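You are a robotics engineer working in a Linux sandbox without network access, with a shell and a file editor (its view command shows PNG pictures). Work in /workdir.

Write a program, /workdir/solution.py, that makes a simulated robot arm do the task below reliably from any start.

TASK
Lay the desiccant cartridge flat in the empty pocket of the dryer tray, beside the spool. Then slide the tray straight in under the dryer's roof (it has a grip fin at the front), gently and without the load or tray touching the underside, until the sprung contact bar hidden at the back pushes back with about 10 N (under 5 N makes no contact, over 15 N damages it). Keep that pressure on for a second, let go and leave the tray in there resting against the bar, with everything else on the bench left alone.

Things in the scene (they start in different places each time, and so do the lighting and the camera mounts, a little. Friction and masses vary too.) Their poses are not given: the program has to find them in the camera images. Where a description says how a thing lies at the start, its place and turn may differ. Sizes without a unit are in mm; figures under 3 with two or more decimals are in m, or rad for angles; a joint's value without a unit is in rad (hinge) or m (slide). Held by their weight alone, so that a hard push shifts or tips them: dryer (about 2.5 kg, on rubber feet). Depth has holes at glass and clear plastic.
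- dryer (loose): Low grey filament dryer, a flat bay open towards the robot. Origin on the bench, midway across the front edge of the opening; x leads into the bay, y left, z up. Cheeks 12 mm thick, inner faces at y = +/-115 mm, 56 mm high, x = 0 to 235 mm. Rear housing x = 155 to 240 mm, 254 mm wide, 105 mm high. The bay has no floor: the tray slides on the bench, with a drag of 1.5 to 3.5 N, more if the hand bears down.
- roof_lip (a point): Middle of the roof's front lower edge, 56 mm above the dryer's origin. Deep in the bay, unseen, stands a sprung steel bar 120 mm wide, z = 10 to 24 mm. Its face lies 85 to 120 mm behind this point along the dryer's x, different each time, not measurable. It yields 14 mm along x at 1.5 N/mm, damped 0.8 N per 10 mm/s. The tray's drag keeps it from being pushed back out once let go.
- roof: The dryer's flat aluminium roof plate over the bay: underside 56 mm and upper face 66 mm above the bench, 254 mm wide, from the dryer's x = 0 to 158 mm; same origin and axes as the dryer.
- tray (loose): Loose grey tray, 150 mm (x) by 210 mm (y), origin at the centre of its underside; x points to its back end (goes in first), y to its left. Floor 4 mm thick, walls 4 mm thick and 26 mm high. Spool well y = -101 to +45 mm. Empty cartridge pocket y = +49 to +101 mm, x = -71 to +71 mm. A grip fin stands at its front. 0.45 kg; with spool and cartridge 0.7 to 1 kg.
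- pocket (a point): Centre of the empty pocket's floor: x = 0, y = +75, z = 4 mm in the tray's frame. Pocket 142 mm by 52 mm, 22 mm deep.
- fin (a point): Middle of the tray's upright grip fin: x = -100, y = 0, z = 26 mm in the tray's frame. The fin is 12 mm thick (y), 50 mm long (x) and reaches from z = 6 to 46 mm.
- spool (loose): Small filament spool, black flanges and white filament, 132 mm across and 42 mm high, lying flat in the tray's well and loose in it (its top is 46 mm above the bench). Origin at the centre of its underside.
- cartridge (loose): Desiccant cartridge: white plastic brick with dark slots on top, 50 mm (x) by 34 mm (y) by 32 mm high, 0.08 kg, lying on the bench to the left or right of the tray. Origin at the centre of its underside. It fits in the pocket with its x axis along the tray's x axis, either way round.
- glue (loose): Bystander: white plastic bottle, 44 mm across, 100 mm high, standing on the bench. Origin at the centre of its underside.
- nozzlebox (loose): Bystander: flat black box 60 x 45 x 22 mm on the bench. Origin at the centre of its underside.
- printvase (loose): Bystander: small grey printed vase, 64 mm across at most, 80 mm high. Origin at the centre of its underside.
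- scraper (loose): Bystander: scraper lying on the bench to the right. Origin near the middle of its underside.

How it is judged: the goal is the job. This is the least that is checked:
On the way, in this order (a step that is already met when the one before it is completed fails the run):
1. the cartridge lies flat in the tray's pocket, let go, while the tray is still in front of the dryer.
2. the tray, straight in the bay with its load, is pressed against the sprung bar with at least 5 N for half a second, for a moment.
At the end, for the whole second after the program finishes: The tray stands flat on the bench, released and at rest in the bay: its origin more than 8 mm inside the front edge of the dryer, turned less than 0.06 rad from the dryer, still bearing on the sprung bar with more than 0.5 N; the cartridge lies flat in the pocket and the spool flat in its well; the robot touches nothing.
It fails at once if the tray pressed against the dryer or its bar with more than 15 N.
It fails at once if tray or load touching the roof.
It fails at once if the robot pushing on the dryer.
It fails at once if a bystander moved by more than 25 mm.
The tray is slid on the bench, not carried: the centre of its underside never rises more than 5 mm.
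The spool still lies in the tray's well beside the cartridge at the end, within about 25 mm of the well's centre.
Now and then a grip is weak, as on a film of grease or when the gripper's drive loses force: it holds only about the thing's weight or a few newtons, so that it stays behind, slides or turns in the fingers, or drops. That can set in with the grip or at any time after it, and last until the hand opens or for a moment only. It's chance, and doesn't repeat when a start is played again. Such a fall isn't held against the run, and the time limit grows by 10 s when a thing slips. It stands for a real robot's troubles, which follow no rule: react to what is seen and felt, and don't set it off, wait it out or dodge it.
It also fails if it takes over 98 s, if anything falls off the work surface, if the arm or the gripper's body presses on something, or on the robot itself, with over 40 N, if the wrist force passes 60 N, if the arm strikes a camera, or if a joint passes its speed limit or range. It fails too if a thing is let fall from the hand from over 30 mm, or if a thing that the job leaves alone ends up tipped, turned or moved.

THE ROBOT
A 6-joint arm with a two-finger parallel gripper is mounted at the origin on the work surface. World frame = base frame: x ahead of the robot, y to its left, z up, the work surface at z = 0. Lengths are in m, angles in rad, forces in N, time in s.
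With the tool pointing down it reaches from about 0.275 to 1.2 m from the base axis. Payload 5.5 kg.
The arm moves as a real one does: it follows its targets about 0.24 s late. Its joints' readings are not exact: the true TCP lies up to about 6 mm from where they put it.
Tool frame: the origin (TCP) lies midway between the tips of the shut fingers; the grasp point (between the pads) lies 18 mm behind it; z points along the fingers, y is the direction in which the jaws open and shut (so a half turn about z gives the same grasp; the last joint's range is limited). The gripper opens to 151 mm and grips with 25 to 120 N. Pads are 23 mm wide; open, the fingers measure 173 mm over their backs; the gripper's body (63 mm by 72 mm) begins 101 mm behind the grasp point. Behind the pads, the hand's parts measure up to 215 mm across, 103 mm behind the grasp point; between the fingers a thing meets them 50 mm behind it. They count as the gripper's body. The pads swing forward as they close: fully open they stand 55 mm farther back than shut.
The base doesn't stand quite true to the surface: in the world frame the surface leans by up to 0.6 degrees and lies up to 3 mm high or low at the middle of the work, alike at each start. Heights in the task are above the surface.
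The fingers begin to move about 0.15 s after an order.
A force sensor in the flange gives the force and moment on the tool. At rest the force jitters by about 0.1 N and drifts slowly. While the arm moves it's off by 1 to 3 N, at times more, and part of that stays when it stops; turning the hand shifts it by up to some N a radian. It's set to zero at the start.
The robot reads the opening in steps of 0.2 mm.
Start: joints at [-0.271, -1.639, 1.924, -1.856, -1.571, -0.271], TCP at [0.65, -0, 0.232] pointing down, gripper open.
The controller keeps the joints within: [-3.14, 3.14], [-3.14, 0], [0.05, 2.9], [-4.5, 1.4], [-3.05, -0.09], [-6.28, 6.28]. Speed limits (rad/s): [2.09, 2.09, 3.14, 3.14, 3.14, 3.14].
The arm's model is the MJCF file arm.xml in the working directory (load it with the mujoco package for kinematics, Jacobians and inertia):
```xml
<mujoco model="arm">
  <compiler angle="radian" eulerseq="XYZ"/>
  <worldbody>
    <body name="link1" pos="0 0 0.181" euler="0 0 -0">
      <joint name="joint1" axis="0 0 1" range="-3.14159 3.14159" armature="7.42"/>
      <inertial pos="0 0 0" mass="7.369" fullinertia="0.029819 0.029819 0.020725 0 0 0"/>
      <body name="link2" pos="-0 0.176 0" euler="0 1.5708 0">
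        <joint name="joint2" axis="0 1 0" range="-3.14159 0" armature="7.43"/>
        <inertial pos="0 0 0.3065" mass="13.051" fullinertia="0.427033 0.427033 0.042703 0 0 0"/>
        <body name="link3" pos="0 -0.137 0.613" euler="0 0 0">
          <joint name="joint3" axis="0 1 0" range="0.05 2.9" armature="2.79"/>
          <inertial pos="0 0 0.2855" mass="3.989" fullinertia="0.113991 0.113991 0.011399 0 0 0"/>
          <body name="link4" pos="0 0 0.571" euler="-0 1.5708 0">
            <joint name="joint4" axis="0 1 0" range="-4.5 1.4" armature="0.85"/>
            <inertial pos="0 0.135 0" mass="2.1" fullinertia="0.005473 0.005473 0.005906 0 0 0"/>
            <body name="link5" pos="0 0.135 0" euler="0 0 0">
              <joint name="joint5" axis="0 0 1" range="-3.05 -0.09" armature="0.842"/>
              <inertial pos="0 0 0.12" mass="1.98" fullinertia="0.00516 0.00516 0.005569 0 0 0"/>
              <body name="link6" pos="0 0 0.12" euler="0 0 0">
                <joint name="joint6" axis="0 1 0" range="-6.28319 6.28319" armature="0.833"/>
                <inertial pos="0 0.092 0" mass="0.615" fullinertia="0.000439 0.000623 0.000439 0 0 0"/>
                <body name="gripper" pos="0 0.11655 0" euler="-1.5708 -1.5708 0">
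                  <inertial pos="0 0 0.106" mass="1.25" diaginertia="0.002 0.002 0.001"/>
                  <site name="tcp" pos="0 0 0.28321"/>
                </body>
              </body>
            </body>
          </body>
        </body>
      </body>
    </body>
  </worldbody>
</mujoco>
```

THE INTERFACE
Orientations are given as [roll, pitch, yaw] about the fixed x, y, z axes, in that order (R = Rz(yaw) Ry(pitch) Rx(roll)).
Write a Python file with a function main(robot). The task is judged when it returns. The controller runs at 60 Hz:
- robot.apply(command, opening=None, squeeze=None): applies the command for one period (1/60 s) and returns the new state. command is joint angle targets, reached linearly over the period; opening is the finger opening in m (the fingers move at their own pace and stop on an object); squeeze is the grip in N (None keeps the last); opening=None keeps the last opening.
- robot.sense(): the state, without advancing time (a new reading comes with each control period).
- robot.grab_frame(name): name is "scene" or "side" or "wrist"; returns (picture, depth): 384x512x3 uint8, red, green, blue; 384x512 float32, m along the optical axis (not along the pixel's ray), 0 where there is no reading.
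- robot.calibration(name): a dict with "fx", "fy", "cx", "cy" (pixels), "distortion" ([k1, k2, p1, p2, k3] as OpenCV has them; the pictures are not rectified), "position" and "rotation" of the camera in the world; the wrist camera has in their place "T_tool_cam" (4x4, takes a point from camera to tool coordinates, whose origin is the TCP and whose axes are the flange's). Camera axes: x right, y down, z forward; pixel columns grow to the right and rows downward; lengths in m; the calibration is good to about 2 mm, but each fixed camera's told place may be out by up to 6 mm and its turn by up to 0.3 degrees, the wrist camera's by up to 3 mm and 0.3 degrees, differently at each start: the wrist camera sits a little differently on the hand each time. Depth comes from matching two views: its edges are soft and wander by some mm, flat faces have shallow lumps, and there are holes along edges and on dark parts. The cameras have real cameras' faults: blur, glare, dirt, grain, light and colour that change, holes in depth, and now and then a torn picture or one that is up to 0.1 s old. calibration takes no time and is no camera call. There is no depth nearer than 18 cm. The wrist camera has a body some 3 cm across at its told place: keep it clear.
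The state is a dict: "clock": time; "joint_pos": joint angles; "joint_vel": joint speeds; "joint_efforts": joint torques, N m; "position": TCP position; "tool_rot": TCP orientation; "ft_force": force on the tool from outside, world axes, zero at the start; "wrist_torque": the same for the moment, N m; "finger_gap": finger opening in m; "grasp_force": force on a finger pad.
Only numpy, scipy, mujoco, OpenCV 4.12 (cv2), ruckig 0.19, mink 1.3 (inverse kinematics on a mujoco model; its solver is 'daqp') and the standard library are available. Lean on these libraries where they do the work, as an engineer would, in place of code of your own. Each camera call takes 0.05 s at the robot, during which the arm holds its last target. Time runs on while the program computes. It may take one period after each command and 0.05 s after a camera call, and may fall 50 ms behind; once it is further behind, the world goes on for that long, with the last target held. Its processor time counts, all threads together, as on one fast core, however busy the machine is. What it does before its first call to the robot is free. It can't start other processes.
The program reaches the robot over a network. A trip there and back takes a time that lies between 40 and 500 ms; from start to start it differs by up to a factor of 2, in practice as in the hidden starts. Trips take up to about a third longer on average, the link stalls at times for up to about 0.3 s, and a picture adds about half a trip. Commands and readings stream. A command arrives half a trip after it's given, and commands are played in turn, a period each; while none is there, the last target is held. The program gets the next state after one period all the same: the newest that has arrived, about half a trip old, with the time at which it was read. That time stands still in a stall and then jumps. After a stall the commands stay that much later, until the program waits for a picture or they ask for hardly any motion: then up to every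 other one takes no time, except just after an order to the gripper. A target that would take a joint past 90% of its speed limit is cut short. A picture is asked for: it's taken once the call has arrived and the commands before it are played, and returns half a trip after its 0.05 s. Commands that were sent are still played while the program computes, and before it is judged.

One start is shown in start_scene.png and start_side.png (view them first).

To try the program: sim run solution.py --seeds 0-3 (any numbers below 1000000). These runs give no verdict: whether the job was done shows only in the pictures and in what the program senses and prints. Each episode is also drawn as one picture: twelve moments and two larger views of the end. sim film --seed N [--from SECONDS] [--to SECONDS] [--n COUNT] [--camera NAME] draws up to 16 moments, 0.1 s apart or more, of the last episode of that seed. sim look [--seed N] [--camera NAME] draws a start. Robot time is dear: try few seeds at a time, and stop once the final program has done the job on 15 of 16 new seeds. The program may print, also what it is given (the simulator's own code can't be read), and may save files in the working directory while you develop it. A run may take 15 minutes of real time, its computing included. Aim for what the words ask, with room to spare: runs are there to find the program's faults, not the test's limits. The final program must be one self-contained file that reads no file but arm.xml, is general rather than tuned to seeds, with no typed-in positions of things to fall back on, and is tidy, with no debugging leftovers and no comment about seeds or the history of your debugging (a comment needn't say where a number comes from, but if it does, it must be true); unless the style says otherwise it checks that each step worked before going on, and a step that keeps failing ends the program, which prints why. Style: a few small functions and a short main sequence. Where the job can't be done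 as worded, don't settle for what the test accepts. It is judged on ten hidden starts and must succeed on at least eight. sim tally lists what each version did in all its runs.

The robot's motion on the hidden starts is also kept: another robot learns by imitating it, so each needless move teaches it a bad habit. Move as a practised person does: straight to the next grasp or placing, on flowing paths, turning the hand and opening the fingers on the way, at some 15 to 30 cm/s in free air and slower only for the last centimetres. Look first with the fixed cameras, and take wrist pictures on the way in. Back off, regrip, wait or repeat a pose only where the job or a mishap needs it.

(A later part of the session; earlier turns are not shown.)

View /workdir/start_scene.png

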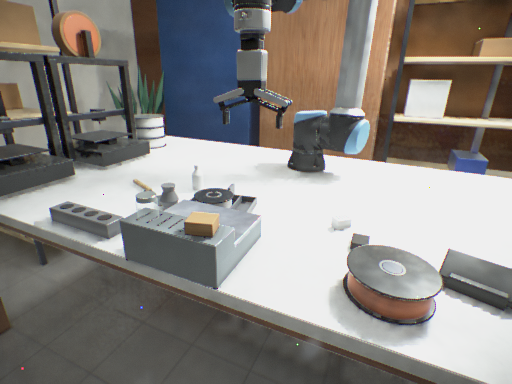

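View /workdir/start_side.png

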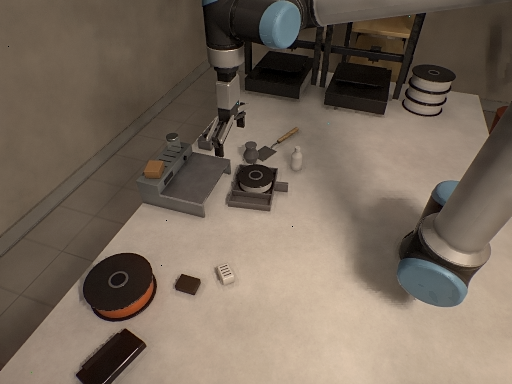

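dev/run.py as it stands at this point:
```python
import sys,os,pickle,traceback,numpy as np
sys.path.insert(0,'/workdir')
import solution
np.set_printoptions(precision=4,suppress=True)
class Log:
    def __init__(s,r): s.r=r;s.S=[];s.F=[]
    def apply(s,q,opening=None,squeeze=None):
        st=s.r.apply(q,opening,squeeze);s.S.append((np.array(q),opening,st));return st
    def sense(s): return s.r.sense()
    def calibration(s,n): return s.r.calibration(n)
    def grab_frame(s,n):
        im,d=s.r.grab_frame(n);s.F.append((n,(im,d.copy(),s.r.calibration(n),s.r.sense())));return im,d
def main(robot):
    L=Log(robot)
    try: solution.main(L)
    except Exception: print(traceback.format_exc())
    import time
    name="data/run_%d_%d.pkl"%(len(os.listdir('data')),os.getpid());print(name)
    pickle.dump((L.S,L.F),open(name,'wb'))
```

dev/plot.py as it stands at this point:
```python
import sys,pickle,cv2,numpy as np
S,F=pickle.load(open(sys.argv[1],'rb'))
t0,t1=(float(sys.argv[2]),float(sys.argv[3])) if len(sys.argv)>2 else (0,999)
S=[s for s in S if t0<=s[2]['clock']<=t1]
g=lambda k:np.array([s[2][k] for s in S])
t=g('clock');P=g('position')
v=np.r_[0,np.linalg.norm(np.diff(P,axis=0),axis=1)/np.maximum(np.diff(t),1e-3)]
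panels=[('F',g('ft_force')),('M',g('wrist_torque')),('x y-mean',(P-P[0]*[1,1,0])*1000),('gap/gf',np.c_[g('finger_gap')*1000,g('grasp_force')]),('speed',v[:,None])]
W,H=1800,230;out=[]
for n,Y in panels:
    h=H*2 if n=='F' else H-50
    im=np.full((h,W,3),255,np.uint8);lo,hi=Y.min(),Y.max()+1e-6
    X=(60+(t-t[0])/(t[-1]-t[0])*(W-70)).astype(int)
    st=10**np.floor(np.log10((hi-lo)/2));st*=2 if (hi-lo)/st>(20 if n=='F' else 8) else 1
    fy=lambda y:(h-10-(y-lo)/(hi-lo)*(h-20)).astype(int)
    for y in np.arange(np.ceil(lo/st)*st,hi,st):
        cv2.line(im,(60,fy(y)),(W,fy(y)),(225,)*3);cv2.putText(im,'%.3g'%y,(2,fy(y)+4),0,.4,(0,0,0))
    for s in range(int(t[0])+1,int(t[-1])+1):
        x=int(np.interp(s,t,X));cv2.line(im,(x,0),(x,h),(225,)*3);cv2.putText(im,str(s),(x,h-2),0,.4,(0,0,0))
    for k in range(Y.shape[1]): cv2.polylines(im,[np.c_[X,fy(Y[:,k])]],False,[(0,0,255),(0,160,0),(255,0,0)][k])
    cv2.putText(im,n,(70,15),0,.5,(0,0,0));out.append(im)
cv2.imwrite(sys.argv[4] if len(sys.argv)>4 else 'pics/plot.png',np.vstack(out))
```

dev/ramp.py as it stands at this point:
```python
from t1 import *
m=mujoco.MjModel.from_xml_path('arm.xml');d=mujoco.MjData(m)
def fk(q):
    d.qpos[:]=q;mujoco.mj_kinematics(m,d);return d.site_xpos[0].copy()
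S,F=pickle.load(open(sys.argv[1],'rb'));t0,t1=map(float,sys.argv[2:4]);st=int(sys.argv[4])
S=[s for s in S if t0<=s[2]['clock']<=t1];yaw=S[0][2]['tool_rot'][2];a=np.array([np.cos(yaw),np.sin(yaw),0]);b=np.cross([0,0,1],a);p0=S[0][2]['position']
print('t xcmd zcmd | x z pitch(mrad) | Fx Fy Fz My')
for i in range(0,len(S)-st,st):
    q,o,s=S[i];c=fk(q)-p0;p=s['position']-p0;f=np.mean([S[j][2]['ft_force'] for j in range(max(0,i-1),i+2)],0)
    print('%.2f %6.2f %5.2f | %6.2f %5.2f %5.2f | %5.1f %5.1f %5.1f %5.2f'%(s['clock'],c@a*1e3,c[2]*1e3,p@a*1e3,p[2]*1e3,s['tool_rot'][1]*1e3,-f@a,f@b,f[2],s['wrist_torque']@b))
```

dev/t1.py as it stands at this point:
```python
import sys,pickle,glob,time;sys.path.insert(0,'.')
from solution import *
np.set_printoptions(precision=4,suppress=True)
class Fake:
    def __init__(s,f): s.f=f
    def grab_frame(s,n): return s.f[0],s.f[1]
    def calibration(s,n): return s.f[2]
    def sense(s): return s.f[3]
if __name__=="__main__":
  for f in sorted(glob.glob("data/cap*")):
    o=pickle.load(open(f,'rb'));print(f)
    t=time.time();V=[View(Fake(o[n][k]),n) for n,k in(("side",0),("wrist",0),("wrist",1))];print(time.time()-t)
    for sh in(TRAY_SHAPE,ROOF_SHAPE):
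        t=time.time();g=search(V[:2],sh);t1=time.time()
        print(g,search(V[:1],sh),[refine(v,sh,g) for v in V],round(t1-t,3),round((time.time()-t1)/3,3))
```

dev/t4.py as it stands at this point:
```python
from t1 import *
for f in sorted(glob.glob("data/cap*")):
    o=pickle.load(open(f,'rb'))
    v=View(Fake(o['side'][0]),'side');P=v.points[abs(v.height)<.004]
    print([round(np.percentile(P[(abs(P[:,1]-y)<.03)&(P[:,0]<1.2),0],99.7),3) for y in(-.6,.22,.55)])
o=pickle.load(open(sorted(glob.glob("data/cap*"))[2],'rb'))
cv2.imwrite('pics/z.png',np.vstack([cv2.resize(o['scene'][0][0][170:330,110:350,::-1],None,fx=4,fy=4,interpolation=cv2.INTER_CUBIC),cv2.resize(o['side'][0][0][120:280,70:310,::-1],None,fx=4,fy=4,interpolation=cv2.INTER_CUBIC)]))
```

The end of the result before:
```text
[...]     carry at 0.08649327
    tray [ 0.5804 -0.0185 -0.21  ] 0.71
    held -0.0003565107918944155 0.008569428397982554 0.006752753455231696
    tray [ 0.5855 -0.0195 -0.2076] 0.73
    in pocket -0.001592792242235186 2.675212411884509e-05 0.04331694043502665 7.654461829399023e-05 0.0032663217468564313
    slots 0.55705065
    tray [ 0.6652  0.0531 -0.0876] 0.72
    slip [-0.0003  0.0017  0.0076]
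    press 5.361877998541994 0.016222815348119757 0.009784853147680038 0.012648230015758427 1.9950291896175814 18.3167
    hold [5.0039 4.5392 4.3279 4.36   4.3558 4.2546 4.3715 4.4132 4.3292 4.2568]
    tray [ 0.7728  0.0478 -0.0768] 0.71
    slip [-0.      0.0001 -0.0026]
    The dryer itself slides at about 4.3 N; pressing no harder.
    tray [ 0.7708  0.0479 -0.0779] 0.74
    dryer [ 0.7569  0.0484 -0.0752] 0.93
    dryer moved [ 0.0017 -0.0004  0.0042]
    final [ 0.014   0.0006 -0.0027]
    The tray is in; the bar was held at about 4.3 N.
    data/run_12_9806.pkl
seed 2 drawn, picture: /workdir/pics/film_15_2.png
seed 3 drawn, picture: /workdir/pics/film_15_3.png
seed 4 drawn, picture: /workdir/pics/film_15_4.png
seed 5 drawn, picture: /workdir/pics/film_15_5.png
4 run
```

```bash
cd /workdir; cat > dev/exp.py <<'E'
import sys;sys.path.insert(0,'/workdir');sys.path.insert(0,'/workdir/dev')
import run,solution as S,numpy as np
def m(robot):
    arm=S.Arm(robot);sc=S.Scene(arm);g=S.TrayGrip(arm,sc,S.load_tray(arm,sc));S.line_up(g)
    drag=S.slide_in(g);S.press(g,drag);S.hold(g,drag,1.2)
    x0=g.tray()[0];sc.tray=S.compose(sc.dryer,g.tray());arm.release(.04);arm.wait(lambda:False,2.5)
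    print('bias',g.push(),arm.force)
    sc.see_tray(arm);g.held=S.relative(sc.tray,S.flat_of(arm.measured));print('sprang back',x0-g.tray()[0])
    arm.grip(.012,40);arm.rest_force=g.rest_force;arm.wait(lambda:False,1.2)
    x=x1=S.relative(sc.dryer,S.compose(S.flat_of(arm.pose),S.inverse(g.held)))[0];o=[]
    while x<x1+.014:
        x+=.003*S.DT;arm.step(g.hand_for([x,0,0]));o.append((g.tray()[0]*1e3,g.push()-drag,arm.force[2]-g.rest_force,arm.state['wrist_torque'][1]))
        if np.mean([a[1] for a in o[-5:]])>12.5:break
    o=np.array(o);print(o[:len(o)//10*10].reshape(-1,10,4).mean(1).round(2))
    arm.release(.04);arm.wait(lambda:False,.3);print('bias',g.push())
S.main=m
main=run.main
E
sim run dev/exp.py --seeds 3,5 | grep -v -e slots -e '^    tray'
```

```text
seed 3: ran (29.44 s, 0.11 s of it while the program computed)
  peaks (forces smoothed over 0.04 s; joint_speed as a share of its limit): {'wrist_N': 20.26, 'joint_speed': 0.56}
  printed:
    dryer [0.7206 0.0258 0.0172] 0.92
    brick [ 0.3875  0.3341 -1.4789] [0.391  0.3329 0.0886] 0.016130259296112687 0.012990598392048868 True
    carry at 0.085
    held 0.0008215742348551061 0.008610320381532643 0.00796469856928079
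    in pocket -0.0003423062588283621 -0.0012141673453314947 0.036108066642876135 8.405019985364276e-05 0.012272466692700145
    slip [-0.0003  0.0012 -0.0013]
    press 9.385024340999603 0.01859577225689657 0.0119580696365592 0.012339089362896835 2.954903773540263 16.8667
    hold [ 9.8572 10.0049  9.9192  9.9028 10.1404 10.0657 10.1605 10.0546 10.0748]
    bias 0.7323492745381746 [-0.3729 -0.3779 -0.8618]
    sprang back 0.004837603305589022
    [[14.72 -2.54  0.39  0.15]
     [14.78  1.06 12.33  2.86]
     [15.12  2.61 16.4   3.88]
     [15.49  2.87 15.25  3.92]
     [15.8   3.49 12.04  3.76]
     [16.08  4.01  9.09  3.6 ]
     [16.38  4.75  6.98  3.52]
     [16.72  5.27  5.6   3.54]
     [17.08  6.01  4.33  3.63]
     [17.45  6.77  3.75  3.77]
     [17.84  7.27  3.54  3.95]
     [18.25  7.8   3.39  4.15]
     [18.66  8.66  3.18  4.37]
     [19.06  9.23  3.11  4.59]
     [19.48  9.77  3.25  4.81]
     [19.9  10.03  2.79  4.9 ]
     [20.38  9.82  1.68  4.67]
     [20.82 10.18  1.79  4.81]
     [21.26 10.33  2.01  4.92]
     [21.73 10.51  1.58  4.96]
     [22.19 10.63  1.25  4.96]
     [22.67 10.78  1.    4.95]
     [23.14 10.71  0.84  4.93]
     [23.63 10.61  0.56  4.91]
     [24.12 10.65  0.34  4.89]
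     [24.61 10.52  0.37  4.87]
     [25.11 10.63  0.19  4.86]
     [25.59 10.74  0.08  4.85]]
    bias 3.2520297412918735
    data/run_15_13916.pkl
seed 5: ran (30.98 s, 0.11 s of it while the program computed)
  peaks (forces smoothed over 0.04 s; joint_speed as a share of its limit): {'wrist_N': 14.25, 'joint_speed': 0.55}
  printed:
    dryer [ 0.7552  0.049  -0.0793] 0.92
    brick [ 0.4326 -0.3508 -1.7814] [ 0.4287 -0.3497  3.0613] 0.016002029549590437 0.00915884528253651 True
    carry at 0.08649327
    held -0.0003565107918944155 0.008569428397982554 0.006752753455231696
    in pocket -0.001592792242235186 2.675212411884509e-05 0.04331694043502665 7.654461829399023e-05 0.0032663217468564313
    slip [-0.0003  0.0017  0.0076]
    press 5.361877998541994 0.016222815348119757 0.009784853147680038 0.012648230015758427 1.9950291896175814 18.3167
    hold [5.0039 4.5392 4.3279 4.36   4.3558 4.2546 4.3715 4.4132 4.3292]
    bias 0.4006097537549687 [-0.1711 -0.5232  0.0503]
    sprang back 0.001966003341141609
    [[15.76 -2.16  0.02 -0.03]
     [15.8  -0.42  4.22  1.02]
     [15.98  1.47  7.68  2.08]
     [16.35  1.74  7.9   2.33]
     [16.72  2.46  7.06  2.47]
     [17.08  2.7   6.21  2.57]
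     [17.45  3.6   5.31  2.69]
     [17.83  4.06  4.51  2.76]
     [18.23  4.31  3.82  2.78]
     [18.67  4.52  2.85  2.72]
     [19.1   4.58  1.89  2.63]
     [19.56  4.67  1.28  2.57]
     [20.03  4.52  0.51  2.51]
     [20.5   4.33  0.24  2.47]
     [21.    4.47  0.11  2.46]
     [21.49  4.72  0.22  2.46]
     [21.98  4.58 -0.02  2.44]
     [22.48  4.38 -0.21  2.42]
     [22.98  4.66 -0.2   2.43]
     [23.48  4.59 -0.17  2.42]
     [23.98  4.63 -0.23  2.42]
     [24.49  4.84 -0.48  2.41]
     [24.99  4.67 -0.35  2.4 ]
     [25.49  4.77 -0.38  2.41]
     [26.    4.55 -0.5   2.39]
     [26.49  4.6  -0.06  2.41]
     [27.    4.85  0.17  2.42]
     [27.5   4.71  0.09  2.41]]
    bias 0.10369249252047441
    data/run_16_13917.pkl
seed 3 drawn, picture: /workdir/pics/film_17_3.png
seed 5 drawn, picture: /workdir/pics/film_17_5.png
2 run
```

```bash
cd /workdir; python dev/plot.py data/run_13_* 0 99 pics/p0.png; python dev/ramp.py data/run_12_* 17.2 20 6
```

View /workdir/pics/p0.png

View /workdir/pics/film_15_5.png

```text
t xcmd zcmd | x z pitch(mrad) | Fx Fy Fz My
17.20   4.66  0.11 |   0.00  0.00  0.48 |   1.6   0.1   0.3  0.65
17.30   6.16  0.11 |   1.27  0.00  0.43 |   1.8   0.1   0.7  0.67
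17.41   7.66  0.12 |   2.76  0.00  0.40 |   1.9  -0.0   0.7  0.67
17.50   9.16  0.12 |   4.08  0.00  0.39 |   1.7  -0.2   0.3  0.66
17.60  10.66  0.12 |   5.55  0.01  0.39 |   2.1  -0.2   0.2  0.67
17.71  12.16  0.13 |   7.17  0.01  0.38 |   1.8  -0.1   0.1  0.68
17.80  13.66  0.13 |   8.48  0.01  0.49 |   4.0   0.2   2.6  1.49
17.90  14.42  0.16 |   9.83  0.00  0.73 |   6.0   0.3   5.1  2.34
18.00  14.82  0.22 |  11.19 -0.00  0.95 |   8.1   1.2   7.6  3.18
18.10  15.22  0.29 |  12.34  0.00  1.13 |   9.8   0.9   9.3  3.81
18.20  15.62  0.38 |  13.16  0.01  1.23 |  10.1   0.6   8.8  3.70
18.30  16.02  0.45 |  13.79  0.02  1.22 |   9.0   0.6   7.0  3.32
18.40  16.09  0.46 |  14.28  0.04  1.27 |   8.2   0.6   5.6  3.03
18.51  16.09  0.46 |  14.72  0.05  1.35 |   7.3   0.1   4.1  2.76
18.60  16.09  0.46 |  14.99  0.05  1.39 |   7.0   0.3   3.4  2.62
18.70  16.09  0.46 |  15.14  0.06  1.42 |   7.0   0.2   2.9  2.55
18.80  16.09  0.46 |  15.23  0.06  1.42 |   6.9  -0.1   2.7  2.50
18.90  16.09  0.46 |  15.25  0.06  1.44 |   6.7  -0.2   2.8  2.51
19.00  16.09  0.46 |  15.26  0.06  1.45 |   6.7  -0.1   2.9  2.53
19.10  16.09  0.46 |  15.27  0.06  1.45 |   6.8  -0.3   2.8  2.52
19.20  16.09  0.46 |  15.27  0.06  1.46 |   7.0  -0.0   3.0  2.53
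19.31  16.09  0.46 |  15.27  0.06  1.46 |   6.9  -0.2   2.9  2.54
19.40  16.09  0.46 |  15.27  0.06  1.46 |   6.9  -0.2   3.0  2.54
19.50  16.09  0.46 |  15.27  0.06  1.46 |   6.7  -0.1   2.9  2.54
19.77  16.09  0.46 |  15.27  0.06  1.46 |   6.9  -0.3   3.0  2.54
19.88  16.09  0.46 |  15.27  0.06  1.45 |   6.9  -0.1   2.9  2.54
```

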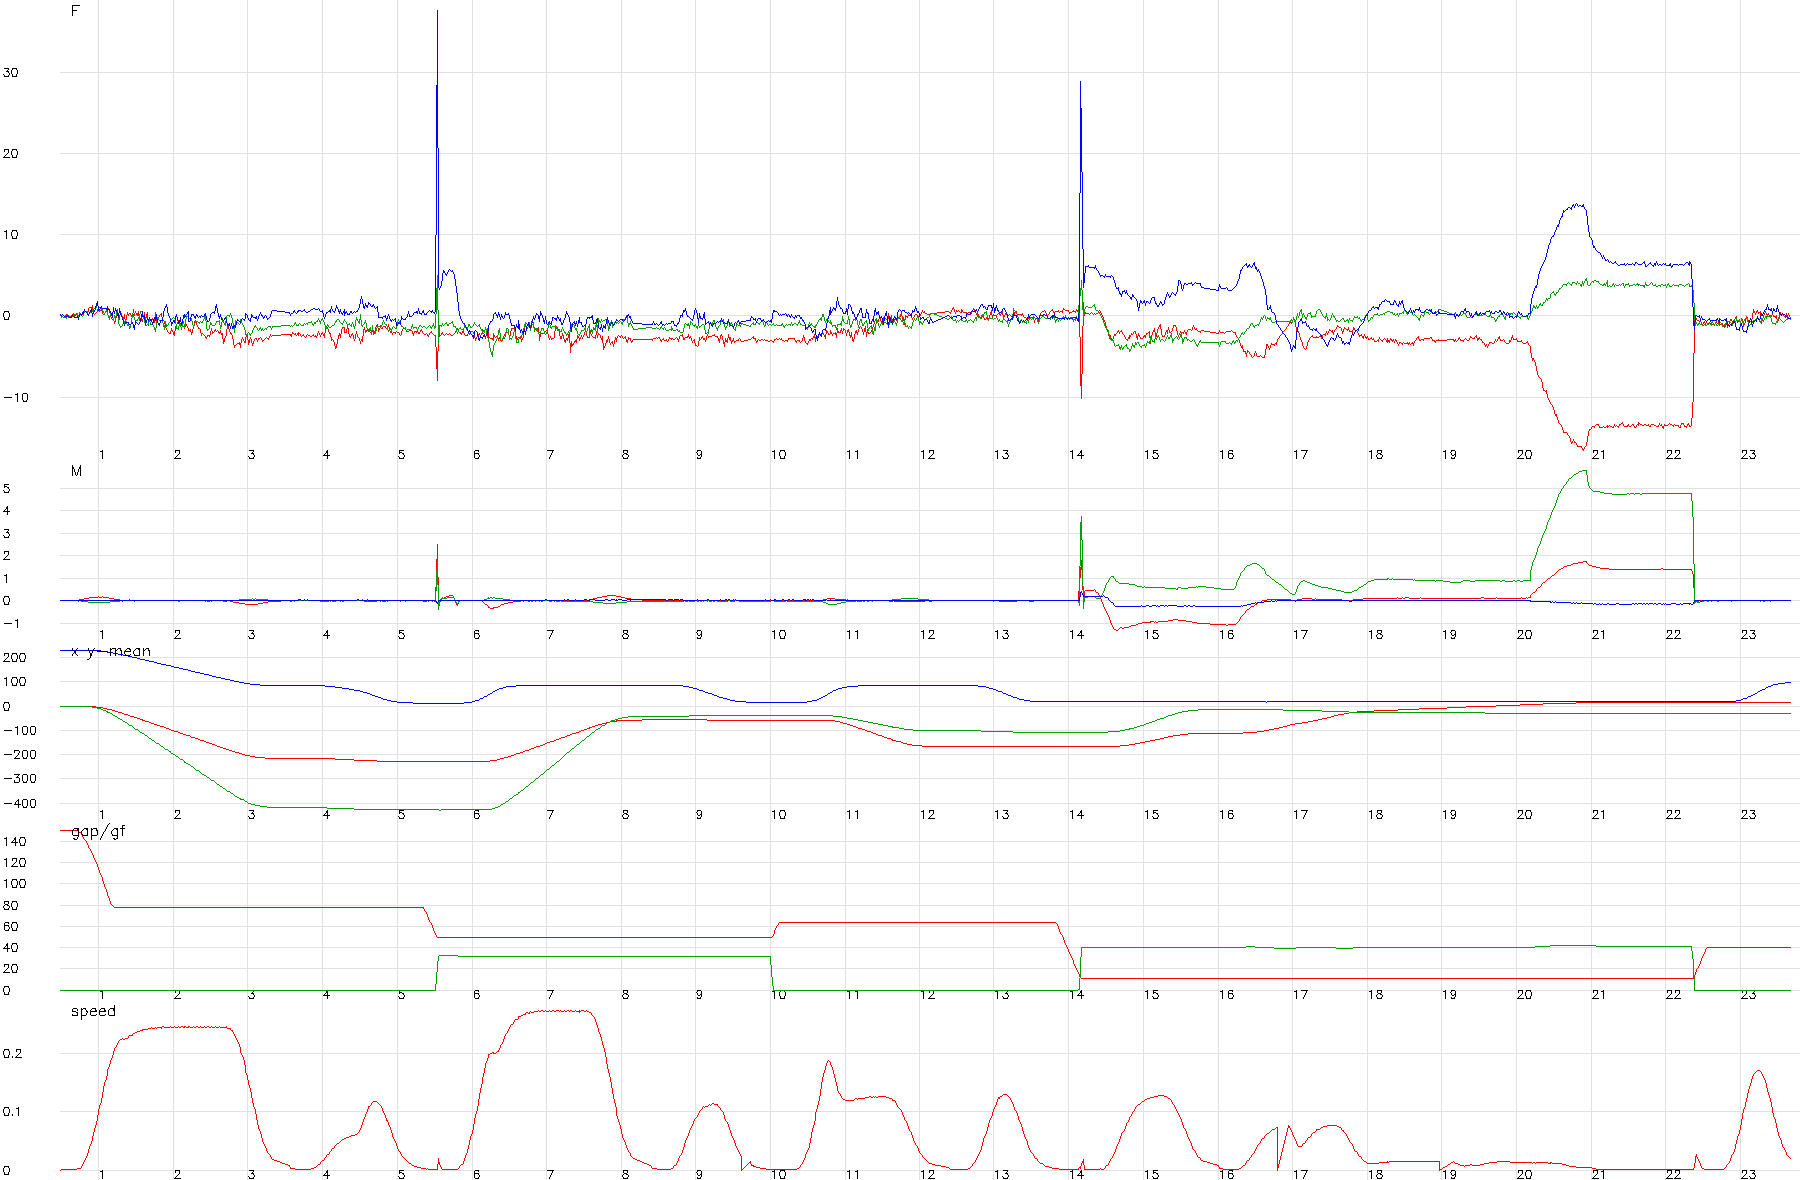

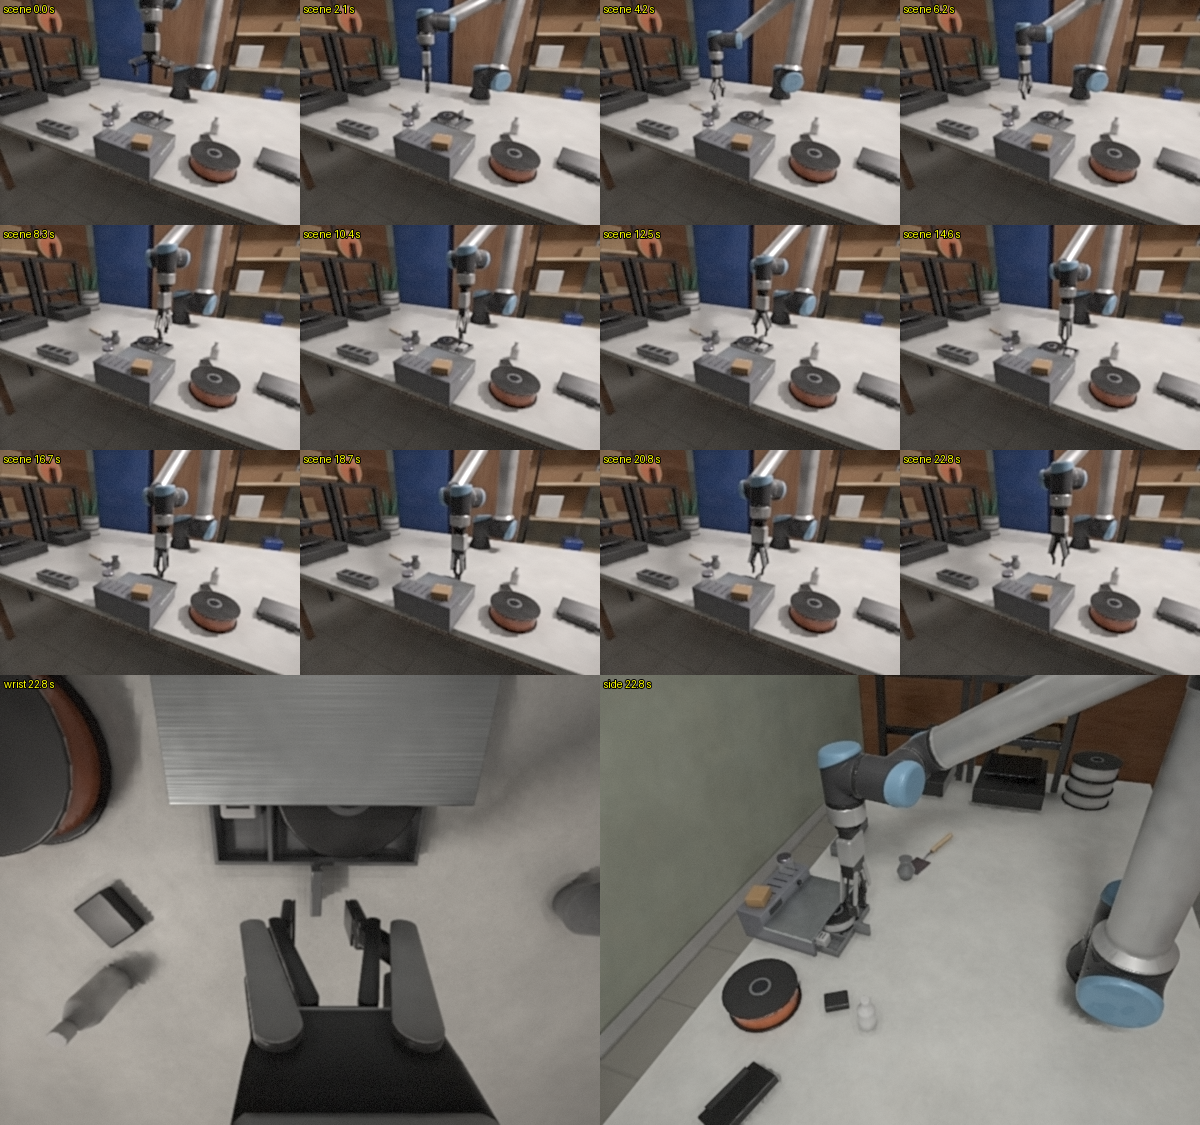

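```bash
cd /workdir; python dev/ramp.py data/run_13_* 20.05 21.4 3; python dev/ramp.py data/run_14_* 19.3 21.2 4;  python dev/ramp.py data/run_11_* 16 17.6 5; python - <<'E'
import sys;sys.path.insert(0,'dev')
from t1 import *
o=[]
for k in (0,1,2,3,4,5):
    c=pickle.load(open(sorted(glob.glob("data/cap*"))[k],'rb'));V=[View(Fake(c[n][0]),n) for n in('wrist','scene')]
    d=refine(V[0],ROOF_SHAPE,search(V[:1],ROOF_SHAPE))[0];v=V[1]
    p=np.r_[place(d,np.array([.24,0])),0];q=(p-v.eye)@v.R;u=(v.K@q/q[2]).astype(int)
    im=np.mean([c['scene'][i][0] for i in(0,1)],0).astype(np.uint8)[u[1]-45:u[1]+40,u[0]-80:u[0]+80,::-1]
    im=cv2.resize(((im/255.)**.6*255).astype(np.uint8),None,fx=6,fy=6,interpolation=cv2.INTER_CUBIC);cv2.putText(im,str(d),(10,30),0,1,(0,0,255),2);o.append(im)
cv2.imwrite('pics/z.png',np.vstack([np.hstack(o[i:i+2]) for i in(0,2,4)]))
E
```

View /workdir/pics/z.png

```text
t xcmd zcmd | x z pitch(mrad) | Fx Fy Fz My
20.05   6.45  0.18 |   0.00  0.00  0.57 |   3.0  -0.6   0.3  0.88
20.10   7.10  0.18 |   0.65  0.00  0.57 |   3.3  -0.6  -0.0  0.89
20.15   7.68  0.18 |   1.30  0.00  0.57 |   3.2  -0.7   0.1  0.89
20.19   8.41  0.18 |   1.85  0.01  0.58 |   4.5  -0.2   1.3  1.32
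20.25   9.01  0.19 |   2.54 -0.00  0.76 |   6.0   0.3   3.3  1.98
20.30   9.34  0.21 |   3.16 -0.00  0.87 |   7.5   0.1   4.9  2.46
20.35   9.54  0.23 |   3.77 -0.01  1.00 |   8.6   0.2   6.3  2.94
20.40   9.74  0.26 |   4.39 -0.01  1.10 |   9.7   0.5   7.5  3.35
20.45   9.94  0.30 |   4.99 -0.01  1.21 |  10.8   0.8   9.0  3.81
20.49  10.14  0.34 |   5.49 -0.01  1.30 |  11.8   1.1  10.0  4.18
20.55  10.34  0.39 |   6.18 -0.01  1.42 |  12.9   1.0  10.9  4.69
20.60  10.54  0.44 |   6.73 -0.02  1.53 |  13.9   1.5  12.1  5.03
20.65  10.67  0.50 |   7.20 -0.01  1.62 |  14.8   1.7  13.0  5.30
20.70  10.75  0.56 |   7.59 -0.01  1.70 |  15.1   1.8  13.3  5.52
20.75  10.83  0.62 |   7.91 -0.01  1.79 |  15.9   1.7  13.5  5.69
20.80  10.83  0.68 |   8.18 -0.00  1.87 |  16.2   1.7  13.7  5.82
20.85  10.83  0.75 |   8.41  0.00  1.95 |  16.5   1.5  13.5  5.92
20.90  10.83  0.75 |   8.62  0.01  2.04 |  16.8   1.6  13.5  5.99
20.95  10.83  0.75 |   8.81  0.02  2.11 |  15.6   1.8  11.9  5.60
21.00  10.83  0.75 |   9.02  0.03  2.10 |  14.3   1.9   9.5  5.12
21.05  10.83  0.75 |   9.16  0.05  2.16 |  14.1   2.2   8.5  5.03
21.10  10.83  0.75 |   9.23  0.05  2.27 |  14.0   2.1   7.9  5.01
21.15  10.83  0.75 |   9.28  0.06  2.36 |  14.1   1.7   7.4  4.97
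21.20  10.83  0.75 |   9.31  0.07  2.42 |  14.1   2.0   7.0  4.93
21.25  10.83  0.75 |   9.33  0.06  2.47 |  14.0   1.6   6.8  4.90
21.30  10.83  0.75 |   9.34  0.07  2.50 |  14.0   1.8   6.5  4.88
21.34  10.83  0.75 |   9.35  0.07  2.52 |  14.0   1.8   6.5  4.88
t xcmd zcmd | x z pitch(mrad) | Fx Fy Fz My
19.31   5.03  0.13 |   0.00  0.00  0.42 |   2.6   0.6   0.7  0.74
19.37   6.03  0.13 |   0.88  0.00  0.42 |   2.8   0.9   1.0  0.75
19.43   7.03  0.13 |   1.87  0.01  0.42 |   2.9   1.0   0.7  0.74
19.51   8.03  0.14 |   3.00  0.01  0.42 |   3.4   0.8   1.8  0.86
19.57   9.03  0.15 |   3.90  0.00  0.62 |   5.7   0.9   4.1  1.87
19.64   9.48  0.18 |   4.80 -0.00  0.79 |   7.3   0.6   5.6  2.48
19.70   9.75  0.21 |   5.59 -0.00  0.92 |   9.1  -0.6   7.3  3.02
19.77  10.01  0.26 |   6.58  0.00  1.09 |  10.8  -0.4   8.7  3.63
19.84  10.28  0.31 |   7.32 -0.00  1.23 |  11.9  -0.7   9.8  4.02
19.90  10.55  0.37 |   7.83  0.01  1.33 |  12.1  -0.5  10.0  4.07
19.97  10.81  0.43 |   8.34  0.01  1.34 |  11.5  -0.1   8.6  3.88
20.03  11.08  0.48 |   8.73  0.02  1.39 |  11.2  -0.3   7.9  3.89
20.11  11.35  0.52 |   9.08  0.03  1.49 |  11.4  -0.1   7.3  3.89
20.18  11.61  0.56 |   9.35  0.04  1.57 |  11.4   0.0   7.2  3.89
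20.23  11.88  0.60 |   9.56  0.04  1.66 |  11.2   0.1   6.8  3.88
20.31  12.15  0.64 |   9.84  0.05  1.74 |  11.1   0.0   6.0  3.84
20.38  12.41  0.67 |  10.07  0.06  1.82 |  11.1   0.2   5.5  3.79
20.43  12.41  0.67 |  10.28  0.06  1.89 |  10.6   0.5   5.1  3.75
20.50  12.41  0.67 |  10.51  0.07  1.95 |  10.7   0.5   4.7  3.71
20.57  12.41  0.67 |  10.77  0.08  2.01 |  10.4   0.4   4.4  3.63
20.64  12.41  0.67 |  10.94  0.08  2.04 |  10.4   0.5   4.0  3.59
20.71  12.41  0.67 |  11.05  0.08  2.07 |  10.4   0.3   3.8  3.57
20.77  12.41  0.67 |  11.12  0.08  2.09 |  10.5   0.4   3.6  3.58
20.84  12.41  0.67 |  11.16  0.08  2.10 |  10.3   0.5   3.7  3.56
20.90  12.41  0.67 |  11.18  0.08  2.10 |  10.4   0.3   3.7  3.56
20.98  12.41  0.67 |  11.20  0.08  2.11 |  10.8   0.3   3.7  3.58
21.04  12.41  0.67 |  11.21  0.08  2.10 |  10.8   0.4   3.7  3.58
21.11  12.41  0.67 |  11.21  0.08  2.11 |  10.6   0.3   3.6  3.59
t xcmd zcmd | x z pitch(mrad) | Fx Fy Fz My
16.00   4.80  0.16 |   0.00  0.00  0.48 |   2.7  -0.6   0.6  0.94
16.08   6.05  0.16 |   1.24  0.01  0.49 |   3.3  -0.4  -0.3  0.95
16.16   7.30  0.16 |   2.36  0.01  0.50 |   3.3  -0.6   0.4  0.94
16.25   8.55  0.18 |   3.62  0.00  0.73 |   6.4  -0.8   4.2  2.12
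16.32   8.88  0.22 |   4.63 -0.00  0.93 |   8.5  -1.3   5.9  2.86
16.41   9.22  0.28 |   5.75 -0.00  1.14 |  10.7  -2.0   7.7  3.60
16.49   9.55  0.34 |   6.67 -0.00  1.33 |  12.0  -1.9   8.8  4.12
16.57   9.88  0.42 |   7.33  0.00  1.49 |  13.0  -2.0   9.0  4.48
16.67  10.22  0.49 |   7.86  0.01  1.65 |  13.8  -2.1   9.2  4.72
16.74  10.55  0.56 |   8.19  0.02  1.78 |  14.1  -2.6   8.7  4.86
16.82  10.88  0.63 |   8.50  0.03  1.94 |  14.5  -2.6   8.1  4.96
16.92  10.92  0.66 |   8.81  0.04  2.10 |  14.9  -2.4   7.9  5.07
16.99  10.92  0.66 |   9.05  0.05  2.24 |  15.0  -2.6   7.5  5.13
17.07  10.92  0.66 |   9.26  0.06  2.36 |  14.8  -2.6   7.1  5.17
17.16  10.92  0.66 |   9.38  0.06  2.44 |  14.7  -2.5   6.8  5.19
17.25  10.92  0.66 |   9.46  0.06  2.49 |  14.7  -2.6   6.9  5.20
17.32  10.92  0.66 |   9.48  0.06  2.52 |  14.6  -2.6   6.8  5.21
17.42  10.92  0.66 |   9.50  0.06  2.53 |  14.9  -2.6   6.8  5.21
17.50  10.92  0.66 |   9.51  0.06  2.54 |  14.8  -2.5   6.8  5.21
```

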